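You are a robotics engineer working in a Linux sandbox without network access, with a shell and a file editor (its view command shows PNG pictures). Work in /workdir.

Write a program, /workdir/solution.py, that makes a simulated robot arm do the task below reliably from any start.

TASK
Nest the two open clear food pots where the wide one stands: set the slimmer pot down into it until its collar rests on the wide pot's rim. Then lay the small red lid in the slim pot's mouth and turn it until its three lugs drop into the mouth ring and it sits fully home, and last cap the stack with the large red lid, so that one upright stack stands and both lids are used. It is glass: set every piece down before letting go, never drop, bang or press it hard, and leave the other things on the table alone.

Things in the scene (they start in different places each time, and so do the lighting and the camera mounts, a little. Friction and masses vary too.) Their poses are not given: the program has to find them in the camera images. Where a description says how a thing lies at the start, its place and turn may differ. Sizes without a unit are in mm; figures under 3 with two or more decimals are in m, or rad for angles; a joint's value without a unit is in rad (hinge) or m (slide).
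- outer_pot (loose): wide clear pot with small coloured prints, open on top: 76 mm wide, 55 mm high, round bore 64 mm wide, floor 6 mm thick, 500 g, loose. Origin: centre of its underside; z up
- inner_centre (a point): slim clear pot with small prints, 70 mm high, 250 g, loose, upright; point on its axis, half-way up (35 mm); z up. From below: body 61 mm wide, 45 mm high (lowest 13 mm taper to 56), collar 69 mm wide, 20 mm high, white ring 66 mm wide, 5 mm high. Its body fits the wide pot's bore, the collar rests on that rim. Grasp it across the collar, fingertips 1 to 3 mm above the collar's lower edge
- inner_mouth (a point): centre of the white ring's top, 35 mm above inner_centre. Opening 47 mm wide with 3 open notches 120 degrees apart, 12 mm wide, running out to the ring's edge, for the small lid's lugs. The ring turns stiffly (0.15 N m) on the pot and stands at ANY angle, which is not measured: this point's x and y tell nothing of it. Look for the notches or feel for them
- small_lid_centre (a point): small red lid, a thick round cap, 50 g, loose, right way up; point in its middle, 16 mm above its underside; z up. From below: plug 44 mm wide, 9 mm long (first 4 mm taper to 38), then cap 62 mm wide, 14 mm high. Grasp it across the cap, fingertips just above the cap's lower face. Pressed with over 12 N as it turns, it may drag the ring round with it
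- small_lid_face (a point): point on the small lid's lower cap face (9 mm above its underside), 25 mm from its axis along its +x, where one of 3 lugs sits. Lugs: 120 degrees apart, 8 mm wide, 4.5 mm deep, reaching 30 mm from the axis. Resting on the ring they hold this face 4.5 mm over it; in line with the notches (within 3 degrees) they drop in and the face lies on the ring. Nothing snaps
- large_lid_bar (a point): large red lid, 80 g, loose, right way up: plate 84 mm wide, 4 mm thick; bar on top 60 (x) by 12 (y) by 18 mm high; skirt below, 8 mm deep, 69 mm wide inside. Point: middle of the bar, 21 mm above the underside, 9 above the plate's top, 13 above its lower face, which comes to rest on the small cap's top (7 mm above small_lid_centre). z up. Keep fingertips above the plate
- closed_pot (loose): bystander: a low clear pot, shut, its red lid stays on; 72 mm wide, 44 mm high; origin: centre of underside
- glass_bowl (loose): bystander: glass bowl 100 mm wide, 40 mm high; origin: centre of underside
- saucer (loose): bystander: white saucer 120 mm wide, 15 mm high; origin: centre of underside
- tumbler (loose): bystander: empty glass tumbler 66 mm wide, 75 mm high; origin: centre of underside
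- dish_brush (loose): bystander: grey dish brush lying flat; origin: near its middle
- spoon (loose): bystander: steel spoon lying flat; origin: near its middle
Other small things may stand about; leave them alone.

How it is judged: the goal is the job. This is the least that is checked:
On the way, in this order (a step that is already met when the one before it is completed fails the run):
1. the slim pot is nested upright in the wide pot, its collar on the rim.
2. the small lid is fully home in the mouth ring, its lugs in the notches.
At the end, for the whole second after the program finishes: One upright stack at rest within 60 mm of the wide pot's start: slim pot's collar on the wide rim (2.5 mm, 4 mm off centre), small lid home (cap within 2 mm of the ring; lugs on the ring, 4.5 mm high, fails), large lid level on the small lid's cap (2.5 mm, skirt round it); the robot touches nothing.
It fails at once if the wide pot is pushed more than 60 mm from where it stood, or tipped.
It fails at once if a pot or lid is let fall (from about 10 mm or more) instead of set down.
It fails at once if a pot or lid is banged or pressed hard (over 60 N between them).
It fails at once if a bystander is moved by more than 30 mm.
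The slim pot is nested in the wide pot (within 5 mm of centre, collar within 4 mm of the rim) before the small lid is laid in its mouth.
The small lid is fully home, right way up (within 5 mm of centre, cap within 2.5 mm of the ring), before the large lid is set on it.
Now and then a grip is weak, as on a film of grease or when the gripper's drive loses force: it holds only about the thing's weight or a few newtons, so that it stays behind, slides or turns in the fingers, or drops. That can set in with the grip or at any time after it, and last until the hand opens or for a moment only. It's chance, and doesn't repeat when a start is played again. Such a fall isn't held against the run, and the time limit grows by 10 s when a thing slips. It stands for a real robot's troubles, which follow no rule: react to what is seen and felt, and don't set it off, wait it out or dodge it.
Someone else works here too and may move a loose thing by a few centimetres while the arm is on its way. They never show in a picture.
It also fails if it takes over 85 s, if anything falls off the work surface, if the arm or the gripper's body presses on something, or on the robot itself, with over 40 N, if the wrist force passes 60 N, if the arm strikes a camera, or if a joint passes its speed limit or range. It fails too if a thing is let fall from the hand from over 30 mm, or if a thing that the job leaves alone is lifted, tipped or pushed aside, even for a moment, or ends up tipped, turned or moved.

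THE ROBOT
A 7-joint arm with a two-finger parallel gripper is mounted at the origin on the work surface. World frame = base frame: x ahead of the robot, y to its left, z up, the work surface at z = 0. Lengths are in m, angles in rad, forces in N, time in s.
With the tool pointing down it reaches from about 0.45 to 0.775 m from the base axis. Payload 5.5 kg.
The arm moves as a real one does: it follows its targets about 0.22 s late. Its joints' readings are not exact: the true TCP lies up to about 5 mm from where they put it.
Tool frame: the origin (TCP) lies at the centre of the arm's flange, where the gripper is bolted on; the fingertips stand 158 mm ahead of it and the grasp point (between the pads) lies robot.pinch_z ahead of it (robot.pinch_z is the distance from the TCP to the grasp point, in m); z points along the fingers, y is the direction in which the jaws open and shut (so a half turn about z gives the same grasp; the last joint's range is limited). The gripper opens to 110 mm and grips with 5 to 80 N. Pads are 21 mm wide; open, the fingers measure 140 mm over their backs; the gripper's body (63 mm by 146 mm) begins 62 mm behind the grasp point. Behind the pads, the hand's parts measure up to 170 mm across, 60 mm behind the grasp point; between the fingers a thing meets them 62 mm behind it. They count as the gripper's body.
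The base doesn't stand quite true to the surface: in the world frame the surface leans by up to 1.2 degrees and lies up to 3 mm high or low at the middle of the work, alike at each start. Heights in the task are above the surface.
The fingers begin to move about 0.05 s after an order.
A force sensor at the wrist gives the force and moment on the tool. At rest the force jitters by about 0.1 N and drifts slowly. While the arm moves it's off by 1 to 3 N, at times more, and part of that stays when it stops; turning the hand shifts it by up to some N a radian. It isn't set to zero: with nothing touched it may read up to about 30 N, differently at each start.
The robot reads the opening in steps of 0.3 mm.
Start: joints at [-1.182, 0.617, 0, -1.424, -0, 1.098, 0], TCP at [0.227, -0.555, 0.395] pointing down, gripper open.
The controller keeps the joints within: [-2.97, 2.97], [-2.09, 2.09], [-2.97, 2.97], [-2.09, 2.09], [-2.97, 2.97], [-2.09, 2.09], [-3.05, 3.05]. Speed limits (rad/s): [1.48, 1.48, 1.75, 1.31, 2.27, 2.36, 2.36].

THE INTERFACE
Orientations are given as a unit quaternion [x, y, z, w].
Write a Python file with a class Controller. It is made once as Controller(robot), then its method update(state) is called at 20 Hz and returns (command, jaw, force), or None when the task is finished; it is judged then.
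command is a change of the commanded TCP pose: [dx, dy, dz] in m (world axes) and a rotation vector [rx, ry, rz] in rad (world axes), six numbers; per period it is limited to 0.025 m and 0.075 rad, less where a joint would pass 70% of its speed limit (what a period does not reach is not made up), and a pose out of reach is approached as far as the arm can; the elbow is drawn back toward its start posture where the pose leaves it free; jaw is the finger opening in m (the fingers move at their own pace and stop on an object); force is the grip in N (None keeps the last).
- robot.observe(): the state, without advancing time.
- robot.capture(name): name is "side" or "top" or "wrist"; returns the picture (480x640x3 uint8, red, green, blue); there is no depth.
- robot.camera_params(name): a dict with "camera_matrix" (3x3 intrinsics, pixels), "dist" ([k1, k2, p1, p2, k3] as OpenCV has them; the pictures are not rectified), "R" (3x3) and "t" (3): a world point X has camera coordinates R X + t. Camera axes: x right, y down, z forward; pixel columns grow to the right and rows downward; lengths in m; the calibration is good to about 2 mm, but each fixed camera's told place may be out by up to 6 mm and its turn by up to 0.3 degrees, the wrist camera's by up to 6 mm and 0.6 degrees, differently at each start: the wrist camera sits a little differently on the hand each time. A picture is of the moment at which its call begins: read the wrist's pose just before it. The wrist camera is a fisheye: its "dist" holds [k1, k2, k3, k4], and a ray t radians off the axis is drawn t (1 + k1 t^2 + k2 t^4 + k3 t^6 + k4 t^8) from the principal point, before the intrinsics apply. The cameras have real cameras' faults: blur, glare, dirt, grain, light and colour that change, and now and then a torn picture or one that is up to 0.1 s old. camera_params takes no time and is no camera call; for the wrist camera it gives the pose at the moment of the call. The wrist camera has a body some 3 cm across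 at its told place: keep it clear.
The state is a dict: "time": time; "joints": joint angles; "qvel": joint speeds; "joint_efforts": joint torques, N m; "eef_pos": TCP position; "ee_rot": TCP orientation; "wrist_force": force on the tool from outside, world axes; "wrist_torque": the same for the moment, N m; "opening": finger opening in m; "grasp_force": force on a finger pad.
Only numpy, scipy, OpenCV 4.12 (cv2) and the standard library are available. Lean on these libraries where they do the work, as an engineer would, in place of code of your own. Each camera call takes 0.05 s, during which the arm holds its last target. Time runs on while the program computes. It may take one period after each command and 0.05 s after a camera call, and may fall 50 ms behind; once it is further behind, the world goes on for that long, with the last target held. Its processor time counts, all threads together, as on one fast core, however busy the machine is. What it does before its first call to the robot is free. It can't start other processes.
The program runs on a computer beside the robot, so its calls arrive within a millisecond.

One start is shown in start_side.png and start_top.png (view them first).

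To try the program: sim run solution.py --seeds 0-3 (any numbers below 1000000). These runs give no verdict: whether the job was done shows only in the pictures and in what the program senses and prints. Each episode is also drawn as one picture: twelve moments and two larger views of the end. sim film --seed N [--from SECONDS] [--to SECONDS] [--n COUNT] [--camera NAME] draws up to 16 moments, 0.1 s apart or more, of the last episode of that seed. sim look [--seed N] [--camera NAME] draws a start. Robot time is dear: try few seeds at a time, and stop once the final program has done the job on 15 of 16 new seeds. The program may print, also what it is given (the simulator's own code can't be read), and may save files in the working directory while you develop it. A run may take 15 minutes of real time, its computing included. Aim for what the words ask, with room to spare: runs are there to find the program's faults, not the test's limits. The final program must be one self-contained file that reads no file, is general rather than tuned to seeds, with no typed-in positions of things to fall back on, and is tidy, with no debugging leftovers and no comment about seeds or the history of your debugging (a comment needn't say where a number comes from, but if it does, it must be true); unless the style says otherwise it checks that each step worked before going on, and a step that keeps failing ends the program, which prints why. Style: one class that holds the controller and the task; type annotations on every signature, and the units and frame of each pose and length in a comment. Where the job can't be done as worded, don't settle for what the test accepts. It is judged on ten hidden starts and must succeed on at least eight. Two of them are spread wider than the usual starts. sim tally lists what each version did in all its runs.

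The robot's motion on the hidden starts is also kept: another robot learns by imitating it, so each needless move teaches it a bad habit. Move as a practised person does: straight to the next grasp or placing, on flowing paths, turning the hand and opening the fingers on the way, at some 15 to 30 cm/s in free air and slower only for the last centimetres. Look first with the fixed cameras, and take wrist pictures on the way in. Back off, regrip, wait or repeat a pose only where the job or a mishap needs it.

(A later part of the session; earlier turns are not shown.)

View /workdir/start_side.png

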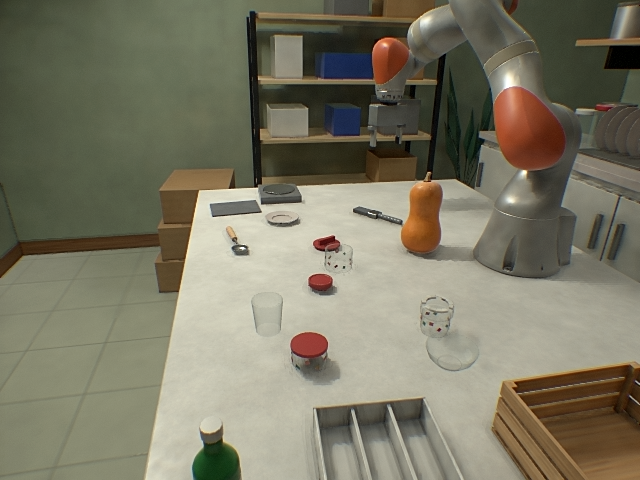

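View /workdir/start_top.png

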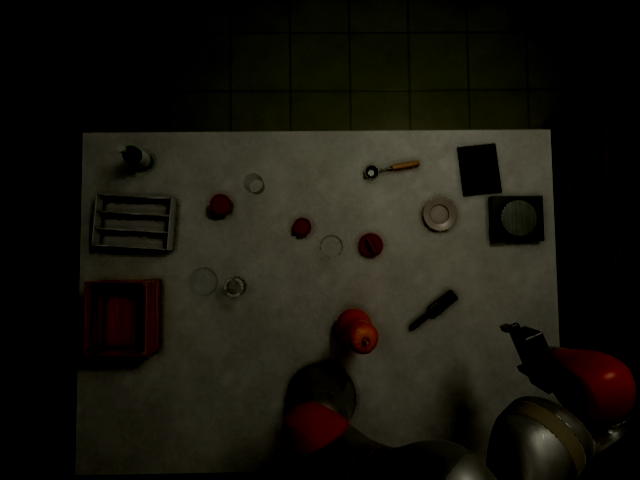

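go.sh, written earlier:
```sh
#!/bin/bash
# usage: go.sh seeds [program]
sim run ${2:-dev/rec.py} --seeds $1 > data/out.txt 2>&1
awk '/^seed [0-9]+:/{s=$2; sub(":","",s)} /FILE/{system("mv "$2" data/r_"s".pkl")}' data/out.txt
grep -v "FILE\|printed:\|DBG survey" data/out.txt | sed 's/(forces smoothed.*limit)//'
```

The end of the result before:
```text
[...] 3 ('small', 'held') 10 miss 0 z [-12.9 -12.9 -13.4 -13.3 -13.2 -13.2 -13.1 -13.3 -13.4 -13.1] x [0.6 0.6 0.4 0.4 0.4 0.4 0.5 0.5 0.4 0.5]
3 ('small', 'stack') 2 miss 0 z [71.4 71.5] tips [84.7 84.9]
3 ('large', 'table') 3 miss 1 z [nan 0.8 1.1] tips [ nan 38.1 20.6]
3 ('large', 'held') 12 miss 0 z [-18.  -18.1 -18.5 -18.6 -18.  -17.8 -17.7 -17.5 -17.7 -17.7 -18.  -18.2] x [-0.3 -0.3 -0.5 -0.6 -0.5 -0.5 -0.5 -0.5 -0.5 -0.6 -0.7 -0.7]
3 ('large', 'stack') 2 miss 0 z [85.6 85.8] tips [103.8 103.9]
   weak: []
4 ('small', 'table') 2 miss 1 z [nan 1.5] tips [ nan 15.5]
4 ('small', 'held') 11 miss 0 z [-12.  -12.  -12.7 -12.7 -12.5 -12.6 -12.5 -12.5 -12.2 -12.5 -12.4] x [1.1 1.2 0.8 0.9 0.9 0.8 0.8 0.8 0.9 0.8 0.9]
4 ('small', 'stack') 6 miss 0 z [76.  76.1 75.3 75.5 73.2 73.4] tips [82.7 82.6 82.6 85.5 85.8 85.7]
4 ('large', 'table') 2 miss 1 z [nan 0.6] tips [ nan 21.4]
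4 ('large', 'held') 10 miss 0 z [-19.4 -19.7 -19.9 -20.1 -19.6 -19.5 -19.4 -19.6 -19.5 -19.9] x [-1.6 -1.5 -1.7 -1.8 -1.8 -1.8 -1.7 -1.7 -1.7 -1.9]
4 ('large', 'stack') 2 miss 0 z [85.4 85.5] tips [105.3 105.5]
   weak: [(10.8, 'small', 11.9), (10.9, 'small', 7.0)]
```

```bash
cd /workdir; cat > dev/fitdisc.py <<'E'
import sys; sys.path.insert(0,'dev')
from show import *
from scipy.optimize import least_squares
np.set_printoptions(precision=2)
def gap(cam,rays,p,r,lo,hi):
    eye=cam.centre-p; st=np.clip(-(rays[:,:2]@eye[:2])/(rays[:,:2]**2).sum(1),(hi-eye[2])/rays[:,2],(lo-eye[2])/rays[:,2]); return np.linalg.norm(eye[:2]+st[:,None]*rays[:,:2],axis=1)-r
for n in ('small','large'):
  V=[];P0=[]
  for k,sd in enumerate(sys.argv[1:]):
    D=load(sd); c=S.Controller(None); c.eye=D['eye']; got=[]
    for d in D['ims']:
        if 'watch' not in d: continue
        if d['held']==n: break
        w=d['watch'] if isinstance(d['watch'],list) else [d['watch']]
        if n not in w: continue
        c.opening=d['opening']; O=c._red_outlines(c._chroma(np.load(d['file'])),c._hand_mask()); cam=c._moved(c.eye,d['R'],d['pos'])
        p=c._fit_disc(n,cam,O,np.r_[d['pieces'][n]['pos'][:2],0,0,0],np.array([.05,.05,.004,1,1e-4]),.075)
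        if p is None: continue
        rays=c._rays(cam,np.vstack(O)); got.append((cam,rays[abs(gap(cam,rays,p[:3],*S.DISCS[n]))<.0015],p[:3],np.linalg.norm(d['vel'])))
    m=np.median([g[2] for g in got],0); P0.append(m)
    V+=[(k,)+g for g in got if np.linalg.norm(g[2]-m)<.002 and len(g[1])>100 and g[3]<.17]
  K=len(P0)
  def res(x):
    P=x[3:3+3*K].reshape(-1,3); Dl=x[3+3*K:].reshape(-1,3)
    return np.concatenate([np.r_[gap(cam,rays,P[k]+d,*x[:3])/1e-3,d/(2e-4+.003*v)] for (k,cam,rays,_,v),d in zip(V,Dl)]+[P[:,2]/1e-3])
  s=least_squares(res,np.r_[S.DISCS[n],np.ravel(P0),np.zeros(3*len(V))],x_scale=1e-3,loss='soft_l1',max_nfev=15); print(n,len(V),s.x[:3]*1e3,s.x[3:3+3*K].reshape(-1,3)[:,2]*1e3)
E
python3 dev/fitdisc.py 0 1 2 3 4
```

```text
small 38 [30.28  8.75 22.47] [-0.77  0.48 -0.31  0.06  0.46]
large 34 [41.38  9.96 12.4 ] [-0.71  0.43  0.4   0.07 -0.26]
```

```bash
cd /workdir; sed -i 's/"small": (0.0304, 0.0098, 0.0210), "large": (0.0418, 0.008, 0.010)/"small": (0.0303, 0.0088, 0.0225), "large": (0.0414, 0.010, 0.0124)/' solution.py
python3 - <<'E'
s=open('dev/show.py').read()
i=s.index("F=lambda")
s=s[:i]+'''F=lambda f: f[0]+('(H)' if f[1] else '')+(' -' if f[2] is None else f' {f[2]*[1e3,1e3,1e3,57.3,57.3]} n{f[3]}')
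if __name__=='__main__':
  sd=sys.argv[1]; t0,t1=map(float,sys.argv[2:4]); D=load(sd); c=S.Controller(None); c.eye=D['eye']; out=[]
  L=[d for d in D['ims'] if 'watch' in d and t0<=d['t']<=t1]
  for d in L: w=d['post'][d['watch'][0]]; print(f"{d['t']:.2f}",d['pos']*1e3,f"v{np.linalg.norm(d['vel'])*1e3:.0f}",' | '.join(F(f) for f in d['fits']),'=>',w[0]*1e3,f"{w[1]*1e3:.1f} cpu{d['cpu']:.3f}")
  for d in [L[int(i)] for i in np.unique(np.linspace(0,len(L)-1,9).round())]:
    im=np.load(d['file']); c.opening=d['opening']; m=c._chroma(im); h=c._hand_mask(); v=np.clip(im*(160/np.median(im[:300])),0,255).astype(np.uint8)
    v=cv2.resize(v[70:430,110:530],None,fx=1.5,fy=1.5,interpolation=cv2.INTER_CUBIC); T=lambda u:(int((u[0]-110+.5)*1.5),int((u[1]-70+.5)*1.5))
    for b in c._print_blobs(m,h): cv2.circle(v,T(b),10,[(255,0,0),(0,200,0),(255,200,0)][int(b[2])])
    for o in c._red_outlines(m,h):
        for u in o: cv2.circle(v,T(u),0,(255,255,0))
    cam=c._moved(c.eye,d['R'],d['pos'])
    for n,held,p,_ in d['fits']:
        if p is None: continue
        if n in S.PRINTS: P=d['pieces'][n]['prints']
        else: a=np.linspace(0,6.28,40); P=np.c_[S.DISCS[n][0]*np.cos(a),S.DISCS[n][0]*np.sin(a),a*0+S.DISCS[n][2]]
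        for u in c._project(c.eye if held else cam,P@c._axes(p).T+p[:3]): cv2.circle(v,T(u),1,(0,255,255) if held else (0,0,255),-1)
    cv2.putText(v,f"{d['t']:.2f}",(5,20),0,.7,(0,0,0)); out.append(v)
  while len(out)%3: out.append(out[0]*0)
  cv2.imwrite('pics/a.png',np.vstack([np.hstack(out[i:i+3]) for i in range(0,len(out),3)])[...,::-1])
'''
open('dev/show.py','w').write(s)
E
sed -i 's/"FILE\\|printed:/"FILE\\|drawn\\|printed:/' dev/go.sh
dev/go.sh 1,5,8,11 ; python3 dev/plot.py 1 5 8 11
```

View /workdir/pics/b.png

```text
seed 1: ran (25.72 s, 0.27 s of it while the program computed)
  peaks : {'wrist_N': 11.2, 'joint_speed': 0.46}
    DBG touch slim -0.5050883261102229 [  0.278  -0.094 -48.569] [ 0.247 -0.094  0.244] -0.0015674665447222324 [575.547  32.341   0.529]
    DBG seated slim [ 0.497 -0.037 -0.193] 2 [239.92  163.123] 2
    DBG touch small -1.4755962779124805 [ -0.497  -0.043 -14.524] [-0.514 -0.043 -1.628] 8.565976801669603e-06 [574.799  32.388   0.056]
    DBG drop at 16.6667 1.635222696636031 -0.2792847705016448 [4.101 4.153 3.157 1.914]
    DBG turned -1.6864449836651167
    DBG seated small [ 0.02  -0.185 -1.373] 2 [241.752 164.014] 4
    DBG touch large -0.8895884622198702 [  0.165   0.07  -17.82 ] [ 0.153  0.07  -0.526] 2.2597116004267052e-05 [574.815  32.701  -0.169]
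    DBG seated large [ 0.012 -0.172 -1.215] 2 [241.752 163.815] 4
    The stack is complete after 24.4 s.
seed 5: ran (26.65 s, 0.25 s of it while the program computed)
  peaks : {'wrist_N': 20.16, 'joint_speed': 0.48}
    DBG touch slim 2.4409074700542237 [  1.268  -0.263 -47.603] [ 1.247 -0.263  1.31 ] -0.034345009758411926 [417.241 103.391  -1.023]
    DBG seated slim [-0.578 -0.06   0.859] 2 [130.049 248.408] 2
    DBG touch small -7.277330032846876 [  0.191  -0.075 -13.117] [ 0.121 -0.075 -0.264] 6.785362195287193e-06 [417.242 103.672   0.556]
    DBG seated small [-0.027 -0.064  3.004] 2 [131.051 246.817] 4
    13.6 s, small lid: it lies [-0.  -0.1  3. ] mm from its seat.
    DBG touch small -1.6098335893479365 [  0.007  -0.    -12.294] [0. 0. 0.] 0.0 [417.544 103.764   0.423]
    DBG drop at 17.1 1.1677227211288126 0.40254907209532664 [4.21  3.871 3.793 2.211]
    DBG turned -1.6771129203866502
    DBG seated small [-0.186 -0.011 -1.372] 2 [130.52  248.543] 6
    DBG touch large -2.0330612366526726 [ -0.154   0.036 -17.928] [-0.167  0.036 -0.566] -1.3450337997111297e-05 [417.606 103.464   0.584]
    DBG seated large [-0.108 -0.192 -1.942] 2 [130.52  248.044] 6
    The stack is complete after 25.4 s.
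seed 8: stopped at 28.49 s: the force at the wrist passed 60 N (28.49 s, 0.25 s of it while the program computed)
  peaks : {'wrist_N': 63.45, 'joint_speed': 0.55}; upsets: ['inner_pot was moved 16 mm at 2.6 s']
    DBG touch slim -0.6315833995684944 [ -0.799  -0.446 -50.044] [-0.815 -0.446 -1.167] 0.0134663024144369 [447.965  32.89   -0.342]
    DBG seated slim [-0.088 -1.595  0.783] 2 [191.864 189.54 ] 2
    DBG touch small -7.2798155293747335 [ -0.32   -0.16  -14.162] [-0.311 -0.16  -1.382] 8.896042526628333e-06 [448.391  33.958  -0.984]
    DBG seated small [0.268 0.421 4.937] 2 [191.727 191.011] 4
    14.7 s, small lid: it lies [0.3 0.4 4.9] mm from its seat.
    DBG touch small -7.282990359261624 [ -0.015  -0.    -12.266] [0. 0. 0.] 0.0 [448.422  33.582  -1.069]
    DBG seated small [0.237 0.457 4.953] 2 [191.607 191.232] 6
    17.4 s, small lid: it lies [0.2 0.5 5. ] mm from its seat.
    DBG touch small 0.2580856526486347 [ -0.005  -0.    -12.202] [0. 0. 0.] 0.0 [448.376  33.522  -1.103]
    DBG drop at 19.3 0.3154747174664842 0.46540014044086053 [4.767 3.801 2.905 1.719]
    DBG turned 0.13525569809307025
    DBG seated small [-0.006  0.465  0.426] 2 [191.221 191.924] 8
seed 11: ran (22.15 s, 0.2 s of it while the program computed)
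  peaks : {'wrist_N': 13.81, 'joint_speed': 0.48}
    DBG touch slim 0.2496382986700088 [ -1.31   -0.013 -50.801] [-1.287 -0.013 -2.012] 0.019135812662935344 [451.905  44.743  -0.702]
    DBG seated slim [-0.348 -0.02   1.555] 2 [38.738 37.918] 2
    DBG touch small -1.4795898544162078 [ -0.065  -0.015 -12.817] [-0.1   -0.015 -0.093] 1.4816916609271588e-05 [452.669  43.123   0.534]
    DBG drop at 13.05 0.260786227836603 1.251469794033802 [3.686 3.76  3.192 2.594]
    DBG turned -1.5868886877295763
    DBG seated small [ 0.052 -0.844 -0.705] 2 [40.954 38.188] 4
    DBG touch large -1.5403180405230281 [ -0.33    0.152 -18.207] [-0.322  0.152 -0.908] 2.6029539754063833e-05 [452.726  44.708   0.18 ]
    DBG seated large [-0.002 -0.458 -1.772] 2 [40.954 37.754] 4
    The stack is complete after 20.9 s.
4 run
Traceback (most recent call last):
  File "/workdir/dev/plot.py", line 5, in <module>
    L=load(sd)['log']; t=np.array([l['time'] for l in L]); P=np.array([l['pos'] for l in L]); Y=np.array([l['yaw'] for l in L])
      ~~~~^^^^
  File "/workdir/dev/show.py", line 5, in load
    D=pickle.load(open(f'data/r_{sd}/log.pkl','rb'))
                  ~~~~^^^^^^^^^^^^^^^^^^^^^^^^^^^^^
FileNotFoundError: [Errno 2] No such file or directory: 'data/r_8/log.pkl'
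```

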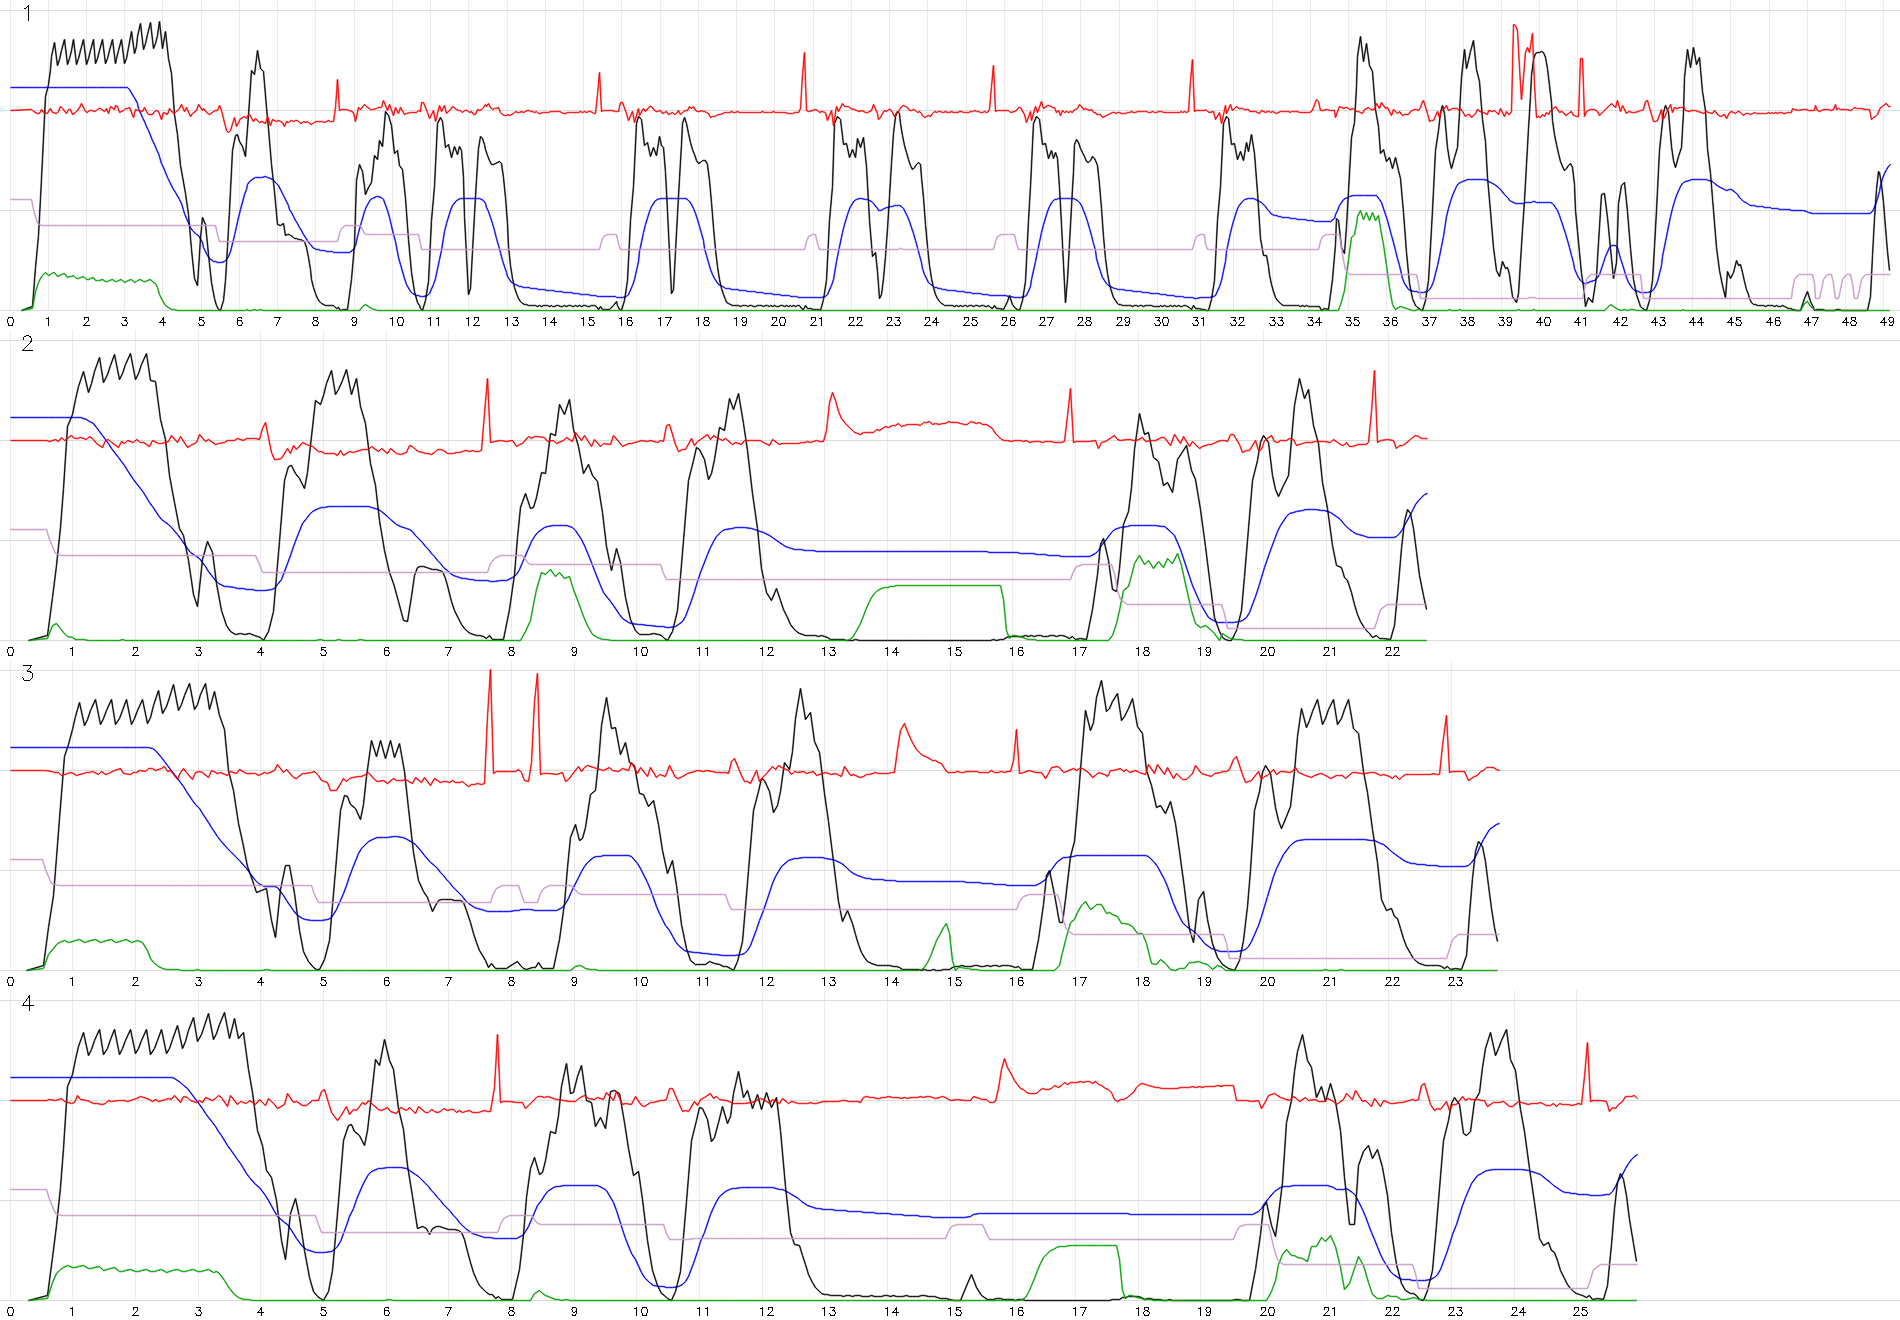

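```bash
cd /workdir; sim film --seed 8 --from 21 --to 28.5 --n 16 --camera wrist; python3 dev/tr.py 5 9.5 15 | awk 'NR%2'; cat data/out.txt | grep survey | sed 's/array//g'
```

```text
picture: /workdir/pics/part_0_8.png
9.50 _place/_travel/_steer        [566.62 165.83  18.19] ref 50.49 yaw -12.1/-12.1 fz -4.23 [ 0.86 -9.71] tz -0.104 op 61.5 g 13.5
9.65 _place/_travel/_steer        [566.9  165.88  39.2 ] ref 76.32 yaw -12.1/-12.1 fz -0.86 [ 1.8  -9.45] tz -0.083 op 61.5 g 13.5
9.75 _place/_travel/_steer        [567.14 165.88  57.86] ref 95.75 yaw -12.1/-12.1 fz -2.09 [ 1.55 -9.7 ] tz -0.105 op 61.5 g 13.5
9.90 _place/_travel/_steer        [563.13 164.03  85.24] ref 108.34 yaw -12.1/-12.1 fz -0.27 [ 1.21 -8.45] tz -0.093 op 61.5 g 13.5
10.00 _place/_travel/_steer        [554.86 160.22  98.45] ref 111.94 yaw -12.1/-12.1 fz -0.92 [ 2.56 -8.32] tz -0.082 op 61.5 g 13.5
10.15 _place/_travel/_steer        [531.01 149.54 109.26] ref 112.71 yaw -12.1/-12.1 fz -1.18 [-0.22 -9.91] tz -0.103 op 61.5 g 13.5
10.30 _place/_travel/_steer        [505.94 138.67 112.19] ref 112.83 yaw -12.1/-12.1 fz -2.77 [-0.57 -9.75] tz -0.102 op 61.5 g 13.5
10.45 _place/_travel/_steer        [480.76 128.15 112.8 ] ref 111.70 yaw -12.1/-12.1 fz -2.21 [-0.94 -9.16] tz -0.088 op 61.5 g 13.5
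10.60 _place/_travel/_steer        [455.01 117.87 112.45] ref 108.29 yaw -12.1/-12.1 fz -2.20 [-0.79 -9.58] tz -0.096 op 61.5 g 13.5
10.75 _place/_travel/_steer        [431.65 108.98 109.89] ref 103.37 yaw -12.1/-12.1 fz -2.51 [-0.61 -9.43] tz -0.114 op 61.5 g 13.5
10.90 _place/_travel/_steer        [420.63 104.97 105.51] ref 94.61 yaw -12.1/-12.1 fz -2.21 [-0.36 -9.58] tz -0.117 op 61.5 g 13.5
11.05 _place/_lower/_steer         [417.72 103.96  98.17] ref 91.64 yaw -12.1/-12.1 fz -2.39 [ 1.13 -9.15] tz -0.108 op 61.5 g 13.5
11.15 _place/_lower/_steer         [417.07 103.77  94.28] ref 90.69 yaw -12.1/-12.1 fz -3.01 [ 1.04 -9.15] tz -0.087 op 61.5 g 13.5
11.25 _place/_lower/_steer         [416.87 103.7   92.09] ref 90.19 yaw -12.1/-12.1 fz -2.44 [ 1.06 -9.19] tz -0.095 op 61.5 g 13.5
11.35 _place/_lower/_steer         [416.81 103.68  90.94] ref 89.74 yaw -12.1/-12.1 fz -2.52 [ 1.25 -9.16] tz -0.094 op 61.5 g 13.5
11.45 _place/_lower/_steer         [416.79 103.67  90.27] ref 89.29 yaw -12.1/-12.1 fz -2.27 [ 0.95 -9.05] tz -0.089 op 61.5 g 13.5
11.55 _place/_lower/_steer         [416.81 103.67  89.75] ref 88.84 yaw -12.1/-12.1 fz -2.31 [ 1.08 -9.21] tz -0.097 op 61.5 g 13.5
11.65 _place/_lower/_steer         [416.8  103.67  89.27] ref 88.39 yaw -12.1/-12.1 fz -2.14 [ 1.26 -9.04] tz -0.101 op 61.5 g 13.5
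11.75 _place/_lower/_steer         [416.8  103.66  88.81] ref 87.94 yaw -12.1/-12.1 fz -2.29 [ 0.58 -9.27] tz -0.104 op 61.5 g 13.5
11.85 _place/_lower/_steer         [416.8  103.67  88.35] ref 87.49 yaw -12.1/-12.1 fz -2.12 [ 0.67 -9.22] tz -0.105 op 61.5 g 13.5
11.95 _place/_lower/_steer         [416.79 103.68  87.9 ] ref 87.04 yaw -12.1/-12.1 fz -2.47 [ 0.73 -9.15] tz -0.108 op 61.5 g 13.5
12.05 _place/_lower/_steer         [416.81 103.67  87.47] ref 86.59 yaw -12.1/-12.1 fz -0.20 [ 0.78 -9.28] tz -0.110 op 61.5 g 13.5
12.15 _place/_lower/_steer         [416.82 103.67  87.03] ref 86.14 yaw -12.1/-12.1 fz -0.17 [ 0.86 -9.49] tz -0.114 op 61.5 g 13.5
12.25 _place/_lower/_steer         [416.82 103.66  86.58] ref 85.69 yaw -12.1/-12.1 fz -0.30 [ 1.06 -9.39] tz -0.083 op 61.5 g 13.5
12.35 _place/_lower/_steer         [416.83 103.68  86.13] ref 85.24 yaw -12.1/-12.1 fz -0.38 [ 0.68 -9.36] tz -0.100 op 61.5 g 13.5
12.45 _place/_lower/_steer         [416.84 103.67  85.69] ref 84.79 yaw -12.1/-12.1 fz -0.54 [ 0.99 -9.62] tz -0.099 op 61.5 g 13.5
12.55 _place/_lower/_steer         [416.82 103.67  85.23] ref 84.34 yaw -12.1/-12.1 fz -0.66 [ 0.77 -9.59] tz -0.100 op 61.5 g 13.5
12.65 _place/_lower/_steer         [416.83 103.67  84.78] ref 83.89 yaw -12.1/-12.1 fz -0.23 [ 0.86 -9.66] tz -0.108 op 61.5 g 13.5
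12.75 _place/_lower/_steer         [416.83 103.66  84.33] ref 83.44 yaw -12.1/-12.1 fz -0.35 [ 0.75 -9.46] tz -0.105 op 61.8 g 13.5
12.85 _place/_lower/_steer         [416.83 103.67  83.88] ref 82.99 yaw -12.1/-12.1 fz -0.15 [ 0.74 -9.4 ] tz -0.103 op 61.8 g 13.5
12.95 _place/_lower/_steer         [416.83 103.67  83.43] ref 82.54 yaw -12.1/-12.1 fz -0.32 [ 0.8  -9.42] tz -0.099 op 61.8 g 13.5
13.05 _place/_lower/_steer         [416.84 103.67  82.98] ref 82.09 yaw -12.1/-12.1 fz -0.35 [ 0.85 -9.3 ] tz -0.102 op 61.8 g 13.5
13.15 _place/_lower/_steer         [416.83 103.67  82.53] ref 81.82 yaw -12.1/-12.1 fz -0.57 [ 0.65 -9.42] tz -0.090 op 61.8 g 13.5
13.25 _place/_lower/_steer         [416.83 103.68  82.13] ref 81.73 yaw -12.1/-12.1 fz -0.47 [ 0.85 -9.52] tz -0.111 op 61.8 g 13.5
13.35 _place/_open/_steer          [416.83 103.68  81.9 ] ref 81.69 yaw -12.1/-12.1 fz -0.49 [ 1.05 -9.45] tz -0.095 op 61.8 g 13.5
13.45 _place/_open/_steer          [416.81 103.67  81.77] ref 81.67 yaw -12.1/-12.1 fz -1.95 [ 0.99 -9.43] tz -0.098 op 69.4 g 0.0
13.60 _pick/_travel/_steer         [416.8  103.68  81.7 ] ref 85.87 yaw -12.1/-12.1 fz -1.94 [ 0.94 -9.38] tz -0.104 op 75.8 g 0.0
13.80 _pick/_travel/_steer         [416.78 103.66  83.51] ref 86.73 yaw -12.1/-12.1 fz -1.91 [ 1.05 -9.12] tz -0.093 op 76.1 g 0.0
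13.90 _pick/_travel/_steer         [416.96 103.64  85.78] ref 86.90 yaw -12.1/-12.1 fz -1.45 [ 1.17 -9.13] tz -0.104 op 76.1 g 0.0
14.00 _pick                        [416.96 103.64  86.54] ref 86.90 yaw -12.1/-12.1 fz -1.17 [ 1.   -9.31] tz -0.097 op 76.1 g 0.0
14.10 _place/_lower/_steer         [416.95 103.64  86.79] ref 86.67 yaw -12.1/-12.1 fz -2.04 [ 0.83 -9.24] tz -0.096 op 61.5 g 15.0
14.20 _place/_lower/_steer         [416.95 103.64  86.82] ref 86.22 yaw -12.1/-12.1 fz -2.06 [ 0.99 -9.37] tz -0.105 op 61.5 g 15.0
14.30 _place/_turn_home            [416.99 103.64  86.61] ref 86.61 yaw -12.1/-12.1 fz 6.00 [ 0.04 -9.56] tz -0.101 op 61.5 g 15.0
14.40 _place/_turn_home            [417.04 103.65  86.44] ref 86.61 yaw -12.1/-12.1 fz 15.04 [-1.6  -9.85] tz -0.101 op 61.5 g 15.0
14.50 _place/_turn_home            [416.99 103.63  86.53] ref 86.61 yaw -12.1/-12.1 fz 9.62 [-1.39 -9.84] tz -0.107 op 61.5 g 15.0
14.60 _place/_turn_home            [416.98 103.63  86.61] ref 86.61 yaw -12.1/-12.1 fz 5.68 [-0.79 -9.55] tz -0.108 op 61.5 g 15.0
14.70 _place/_turn_home            [416.96 103.64  86.65] ref 86.61 yaw -12.1/-11.3 fz 3.88 [-0.35 -9.58] tz -0.108 op 61.5 g 15.0
14.80 _place/_turn_home            [416.96 103.62  86.66] ref 86.60 yaw -12.0/-9.3 fz 3.17 [-0.07 -9.55] tz -0.163 op 61.5 g 15.0
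14.90 _place/_turn_home            [417.   103.65  86.67] ref 86.58 yaw -11.4/-6.3 fz 2.22 [ 0.63 -9.39] tz -0.166 op 61.5 g 15.0
15.00 _place/_turn_home            [417.02 103.65  86.67] ref 86.56 yaw -9.9/-3.1 fz 2.31 [ 1.08 -9.13] tz -0.187 op 61.5 g 15.0
    DBG survey {'wide': (([0.575, 0.04 ]), None, ([0.91, 0.91, 0.7 , 0.6 ])), 'slim': (([0.57, 0.22]), None, ([1.03, 1.03, 0.71, 0.66])), 'small': (([ 0.665, -0.008]), ([-0.005, -0.003]), ([1.53, 1.53, 0.88, 0.71])), 'large': (([ 0.547, -0.17 ]), ([-0.007, -0.005]), ([1.51, 1.51, 0.71, 0.68])), 'closed': (([0.688, 0.417]), ([-0.007, -0.003]), ([1.35, 1.35, 0.76, 0.52]))}
    DBG survey {'wide': (([0.417, 0.107]), None, ([0.92, 0.92, 0.69, 0.58])), 'slim': (([ 0.53 , -0.215]), None, ([0.86, 0.86, 0.68, 0.65])), 'small': (([0.568, 0.175]), ([-0.003, -0.01 ]), ([1.71, 1.71, 0.95, 0.9 ])), 'large': (([ 0.613, -0.042]), ([-0.005, -0.018]), ([1.58, 1.58, 0.74, 0.74])), 'closed': (([0.695, 0.365]), ([-0.005, -0.01 ]), ([1.28, 1.28, 0.79, 0.54]))}
    DBG survey {'wide': (([0.443, 0.025]), None, ([0.94, 0.94, 0.54, 0.53])), 'slim': (([ 0.51 , -0.095]), None, ([0.93, 0.93, 0.61, 0.58])), 'small': (([ 0.617, -0.053]), None, ([0.7 , 0.7 , 0.57, 0.45])), 'large': (([0.633, 0.307]), None, ([0.49, 0.73, 0.49, 0.43])), 'closed': (([0.545, 0.235]), None, ([0.76, 0.76, 0.46, 0.44]))}
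    DBG survey {'wide': (([0.458, 0.045]), None, ([0.91, 0.91, 0.73, 0.57])), 'slim': (([ 0.57 , -0.113]), None, ([0.79, 0.79, 0.57, 0.57])), 'small': (([0.425, 0.188]), ([-0.013,  0.003]), ([1.47, 1.47, 0.92, 0.8 ])), 'large': (([ 0.45 , -0.105]), ([-0.013, -0.003]), ([1.39, 1.39, 0.66, 0.63])), 'closed': (([0.708, 0.34 ]), ([-0.013,  0.   ]), ([1.29, 1.29, 0.66, 0.52]))}
```

View /workdir/pics/part_0_8.png

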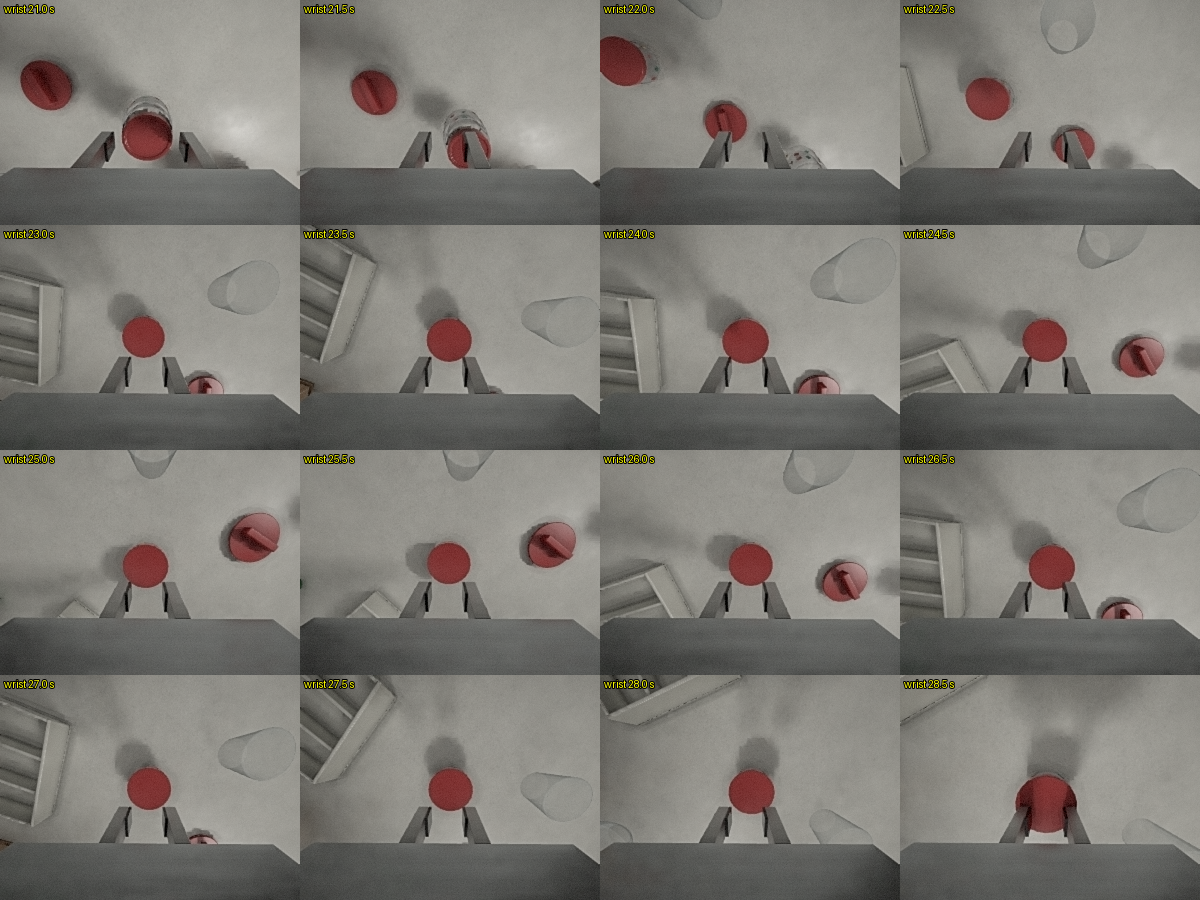

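```bash
cd /workdir; cat > dev/side.py <<'E'
import sys; sys.path.insert(0,'dev')
from show import *
import io,contextlib
np.set_printoptions(precision=2)
Z=[];crops=[]
models=[(r,lo,hi) for r in (.036,.037,.038,.039) for lo,hi in ((.036,.044),(.038,.044),(.040,.044),(.034,.044))]
for sd in range(22):
    d=pickle.load(open(f'data/s_{sd}.pkl','rb')); c=S.Controller(Fake(d)); c._sense(d['st'])
    with contextlib.redirect_stdout(io.StringIO()): c._survey(list(S.SIZES))
    P={n:c.pieces[n].pos for n in S.DISCS}
    if sd==8: P['large']=np.array([.532,.192,0]);P['closed']=np.array([.643,.34,0])
    cam=c._told_camera('side'); v=cv2.undistort(np.mean(d['side'][1][:3],0).astype(np.float32),cam.K,cam.dist); red=c._redness(v)
    def at(sc,n,k):
        u=c._project(cam,P[n]+[0,0,S.DISCS[n][2]]); I=np.argwhere(sc>0); U=c._project(cam,np.c_[S.GRID_ORIGIN+I*S.GRID_STEP,np.full(len(I),S.DISCS[k][2])]); ok=np.linalg.norm(U-u,axis=1)<10
        return sc[tuple(I[ok].T)].max() if ok.any() else 0
    M=np.array([[at(sc,n,k) for n in S.DISCS] for k in S.DISCS for sc in [c._disc_score(k,red,cam)]])
    z=[]
    for m in models:
        S.DISCS['x']=m; z.append(at(c._disc_score('x',red,cam),'closed','closed')); del S.DISCS['x']
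    Z.append(z)
    g=cv2.GaussianBlur(np.log(v[...,0]+10),(0,0),.8); e=np.abs(cv2.Laplacian(g,-1)); tex=[]
    for n in S.DISCS:
        a=np.mgrid[-.018:.019:.003,-.018:.019:.003].reshape(2,-1).T; tex.append(c._sample(e,c._project(cam,P[n]+np.c_[a,a[:,0]*0+S.DISCS[n][2]+.004*(n=='large')])).mean()*100)
    print(sd,M.ravel(),'margin L/C %.2f'%(M[1,1]+M[2,2]-M[1,2]-M[2,1]),np.array(tex), P['large'] if sd==20 else '')
    if sd in (8,20):
        t=np.clip(d['top'][1][0]*(150/np.median(d['top'][1][0]+1.)),0,255).astype(np.uint8); crops.append(np.hstack([cv2.resize(a,None,fx=2,fy=2) for a in (v[200:400,200:520].astype(np.uint8),cv2.cvtColor((red[200:400,200:520]*255).astype(np.uint8),8),t[150:350,170:490])]))
print(np.c_[np.array(models)*1e3,np.mean(Z,0)])
cv2.imwrite('pics/a.png',np.vstack(crops)[...,::-1])
E
python3 dev/side.py
```

View /workdir/pics/a.png

```text
0 [0.78 0.52 0.5  0.46 0.67 0.52 0.47 0.79 0.48] margin L/C -0.17 [4.76 3.83 0.79] 
1 [0.68 0.54 0.53 0.43 0.7  0.49 0.45 0.76 0.46] margin L/C -0.10 [ 3.74 10.37  0.29] 
2 [0.85 0.49 0.54 0.5  0.83 0.55 0.52 0.9  0.56] margin L/C -0.06 [9.75 4.98 1.71] 
3 [0.82 0.43 0.5  0.49 0.68 0.56 0.57 0.75 0.57] margin L/C -0.06 [7.08 2.92 0.53] 
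4 [0.71 0.56 0.58 0.4  0.68 0.46 0.37 0.73 0.42] margin L/C -0.09 [6.45 5.72 2.9 ] 
5 [0.83 0.54 0.5  0.47 0.71 0.55 0.47 0.79 0.53] margin L/C -0.10 [3.09 3.51 0.54] 
6 [0.7  0.46 0.52 0.41 0.69 0.52 0.44 0.76 0.49] margin L/C -0.10 [5.75 5.84 0.72] 
7 [0.63 0.36 0.54 0.43 0.6  0.34 0.4  0.62 0.31] margin L/C -0.05 [9.29 3.36 0.26] 
8 [0.7  0.46 0.57 0.44 0.73 0.49 0.44 0.76 0.46] margin L/C -0.06 [4.12 4.97 0.35] 
9 [0.82 0.52 0.51 0.49 0.79 0.48 0.53 0.86 0.47] margin L/C -0.08 [9.6  5.05 1.89] 
10 [0.8  0.51 0.53 0.46 0.77 0.5  0.47 0.86 0.51] margin L/C -0.08 [6.14 6.38 1.71] 
11 [0.68 0.55 0.52 0.41 0.68 0.51 0.41 0.64 0.5 ] margin L/C 0.02 [4.31 6.49 0.6 ] 
12 [0.71 0.58 0.57 0.42 0.67 0.46 0.41 0.71 0.47] margin L/C -0.03 [3.78 9.52 0.41] 
13 [0.8  0.48 0.59 0.47 0.71 0.45 0.52 0.77 0.41] margin L/C -0.09 [6.46 4.28 0.31] 
14 [0.81 0.44 0.57 0.47 0.68 0.49 0.48 0.68 0.43] margin L/C -0.07 [3.7  5.51 0.63] 
15 [0.75 0.55 0.58 0.43 0.72 0.53 0.4  0.8  0.47] margin L/C -0.14 [ 3.4  10.49  0.59] 
16 [0.44 0.52 0.42 0.29 0.61 0.41 0.28 0.61 0.45] margin L/C 0.05 [ 3.37 19.66  0.44] 
17 [0.46 0.56 0.53 0.3  0.66 0.38 0.29 0.73 0.33] margin L/C -0.11 [1.59 4.61 0.8 ] 
18 [0.75 0.58 0.58 0.35 0.69 0.46 0.34 0.76 0.46] margin L/C -0.08 [3.79 4.82 0.83] 
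19 [0.7  0.64 0.41 0.38 0.73 0.36 0.36 0.78 0.37] margin L/C -0.03 [3.81 7.21 0.2 ] 
20 [0.71 0.43 0.55 0.43 0.68 0.53 0.4  0.76 0.5 ] margin L/C -0.11 [5.65 7.48 0.96] [0.48 0.2  0.  ]
21 [0.73 0.5  0.54 0.46 0.76 0.5  0.45 0.78 0.47] margin L/C -0.05 [9.26 4.44 1.48] 
[[36.   36.   44.    0.58]
 [36.   38.   44.    0.66]
 [36.   40.   44.    0.72]
 [36.   34.   44.    0.5 ]
 [37.   36.   44.    0.46]
 [37.   38.   44.    0.54]
 [37.   40.   44.    0.61]
 [37.   34.   44.    0.41]
 [38.   36.   44.    0.38]
 [38.   38.   44.    0.43]
 [38.   40.   44.    0.5 ]
 [38.   34.   44.    0.36]
 [39.   36.   44.    0.34]
 [39.   38.   44.    0.37]
 [39.   40.   44.    0.42]
 [39.   34.   44.    0.34]]
```

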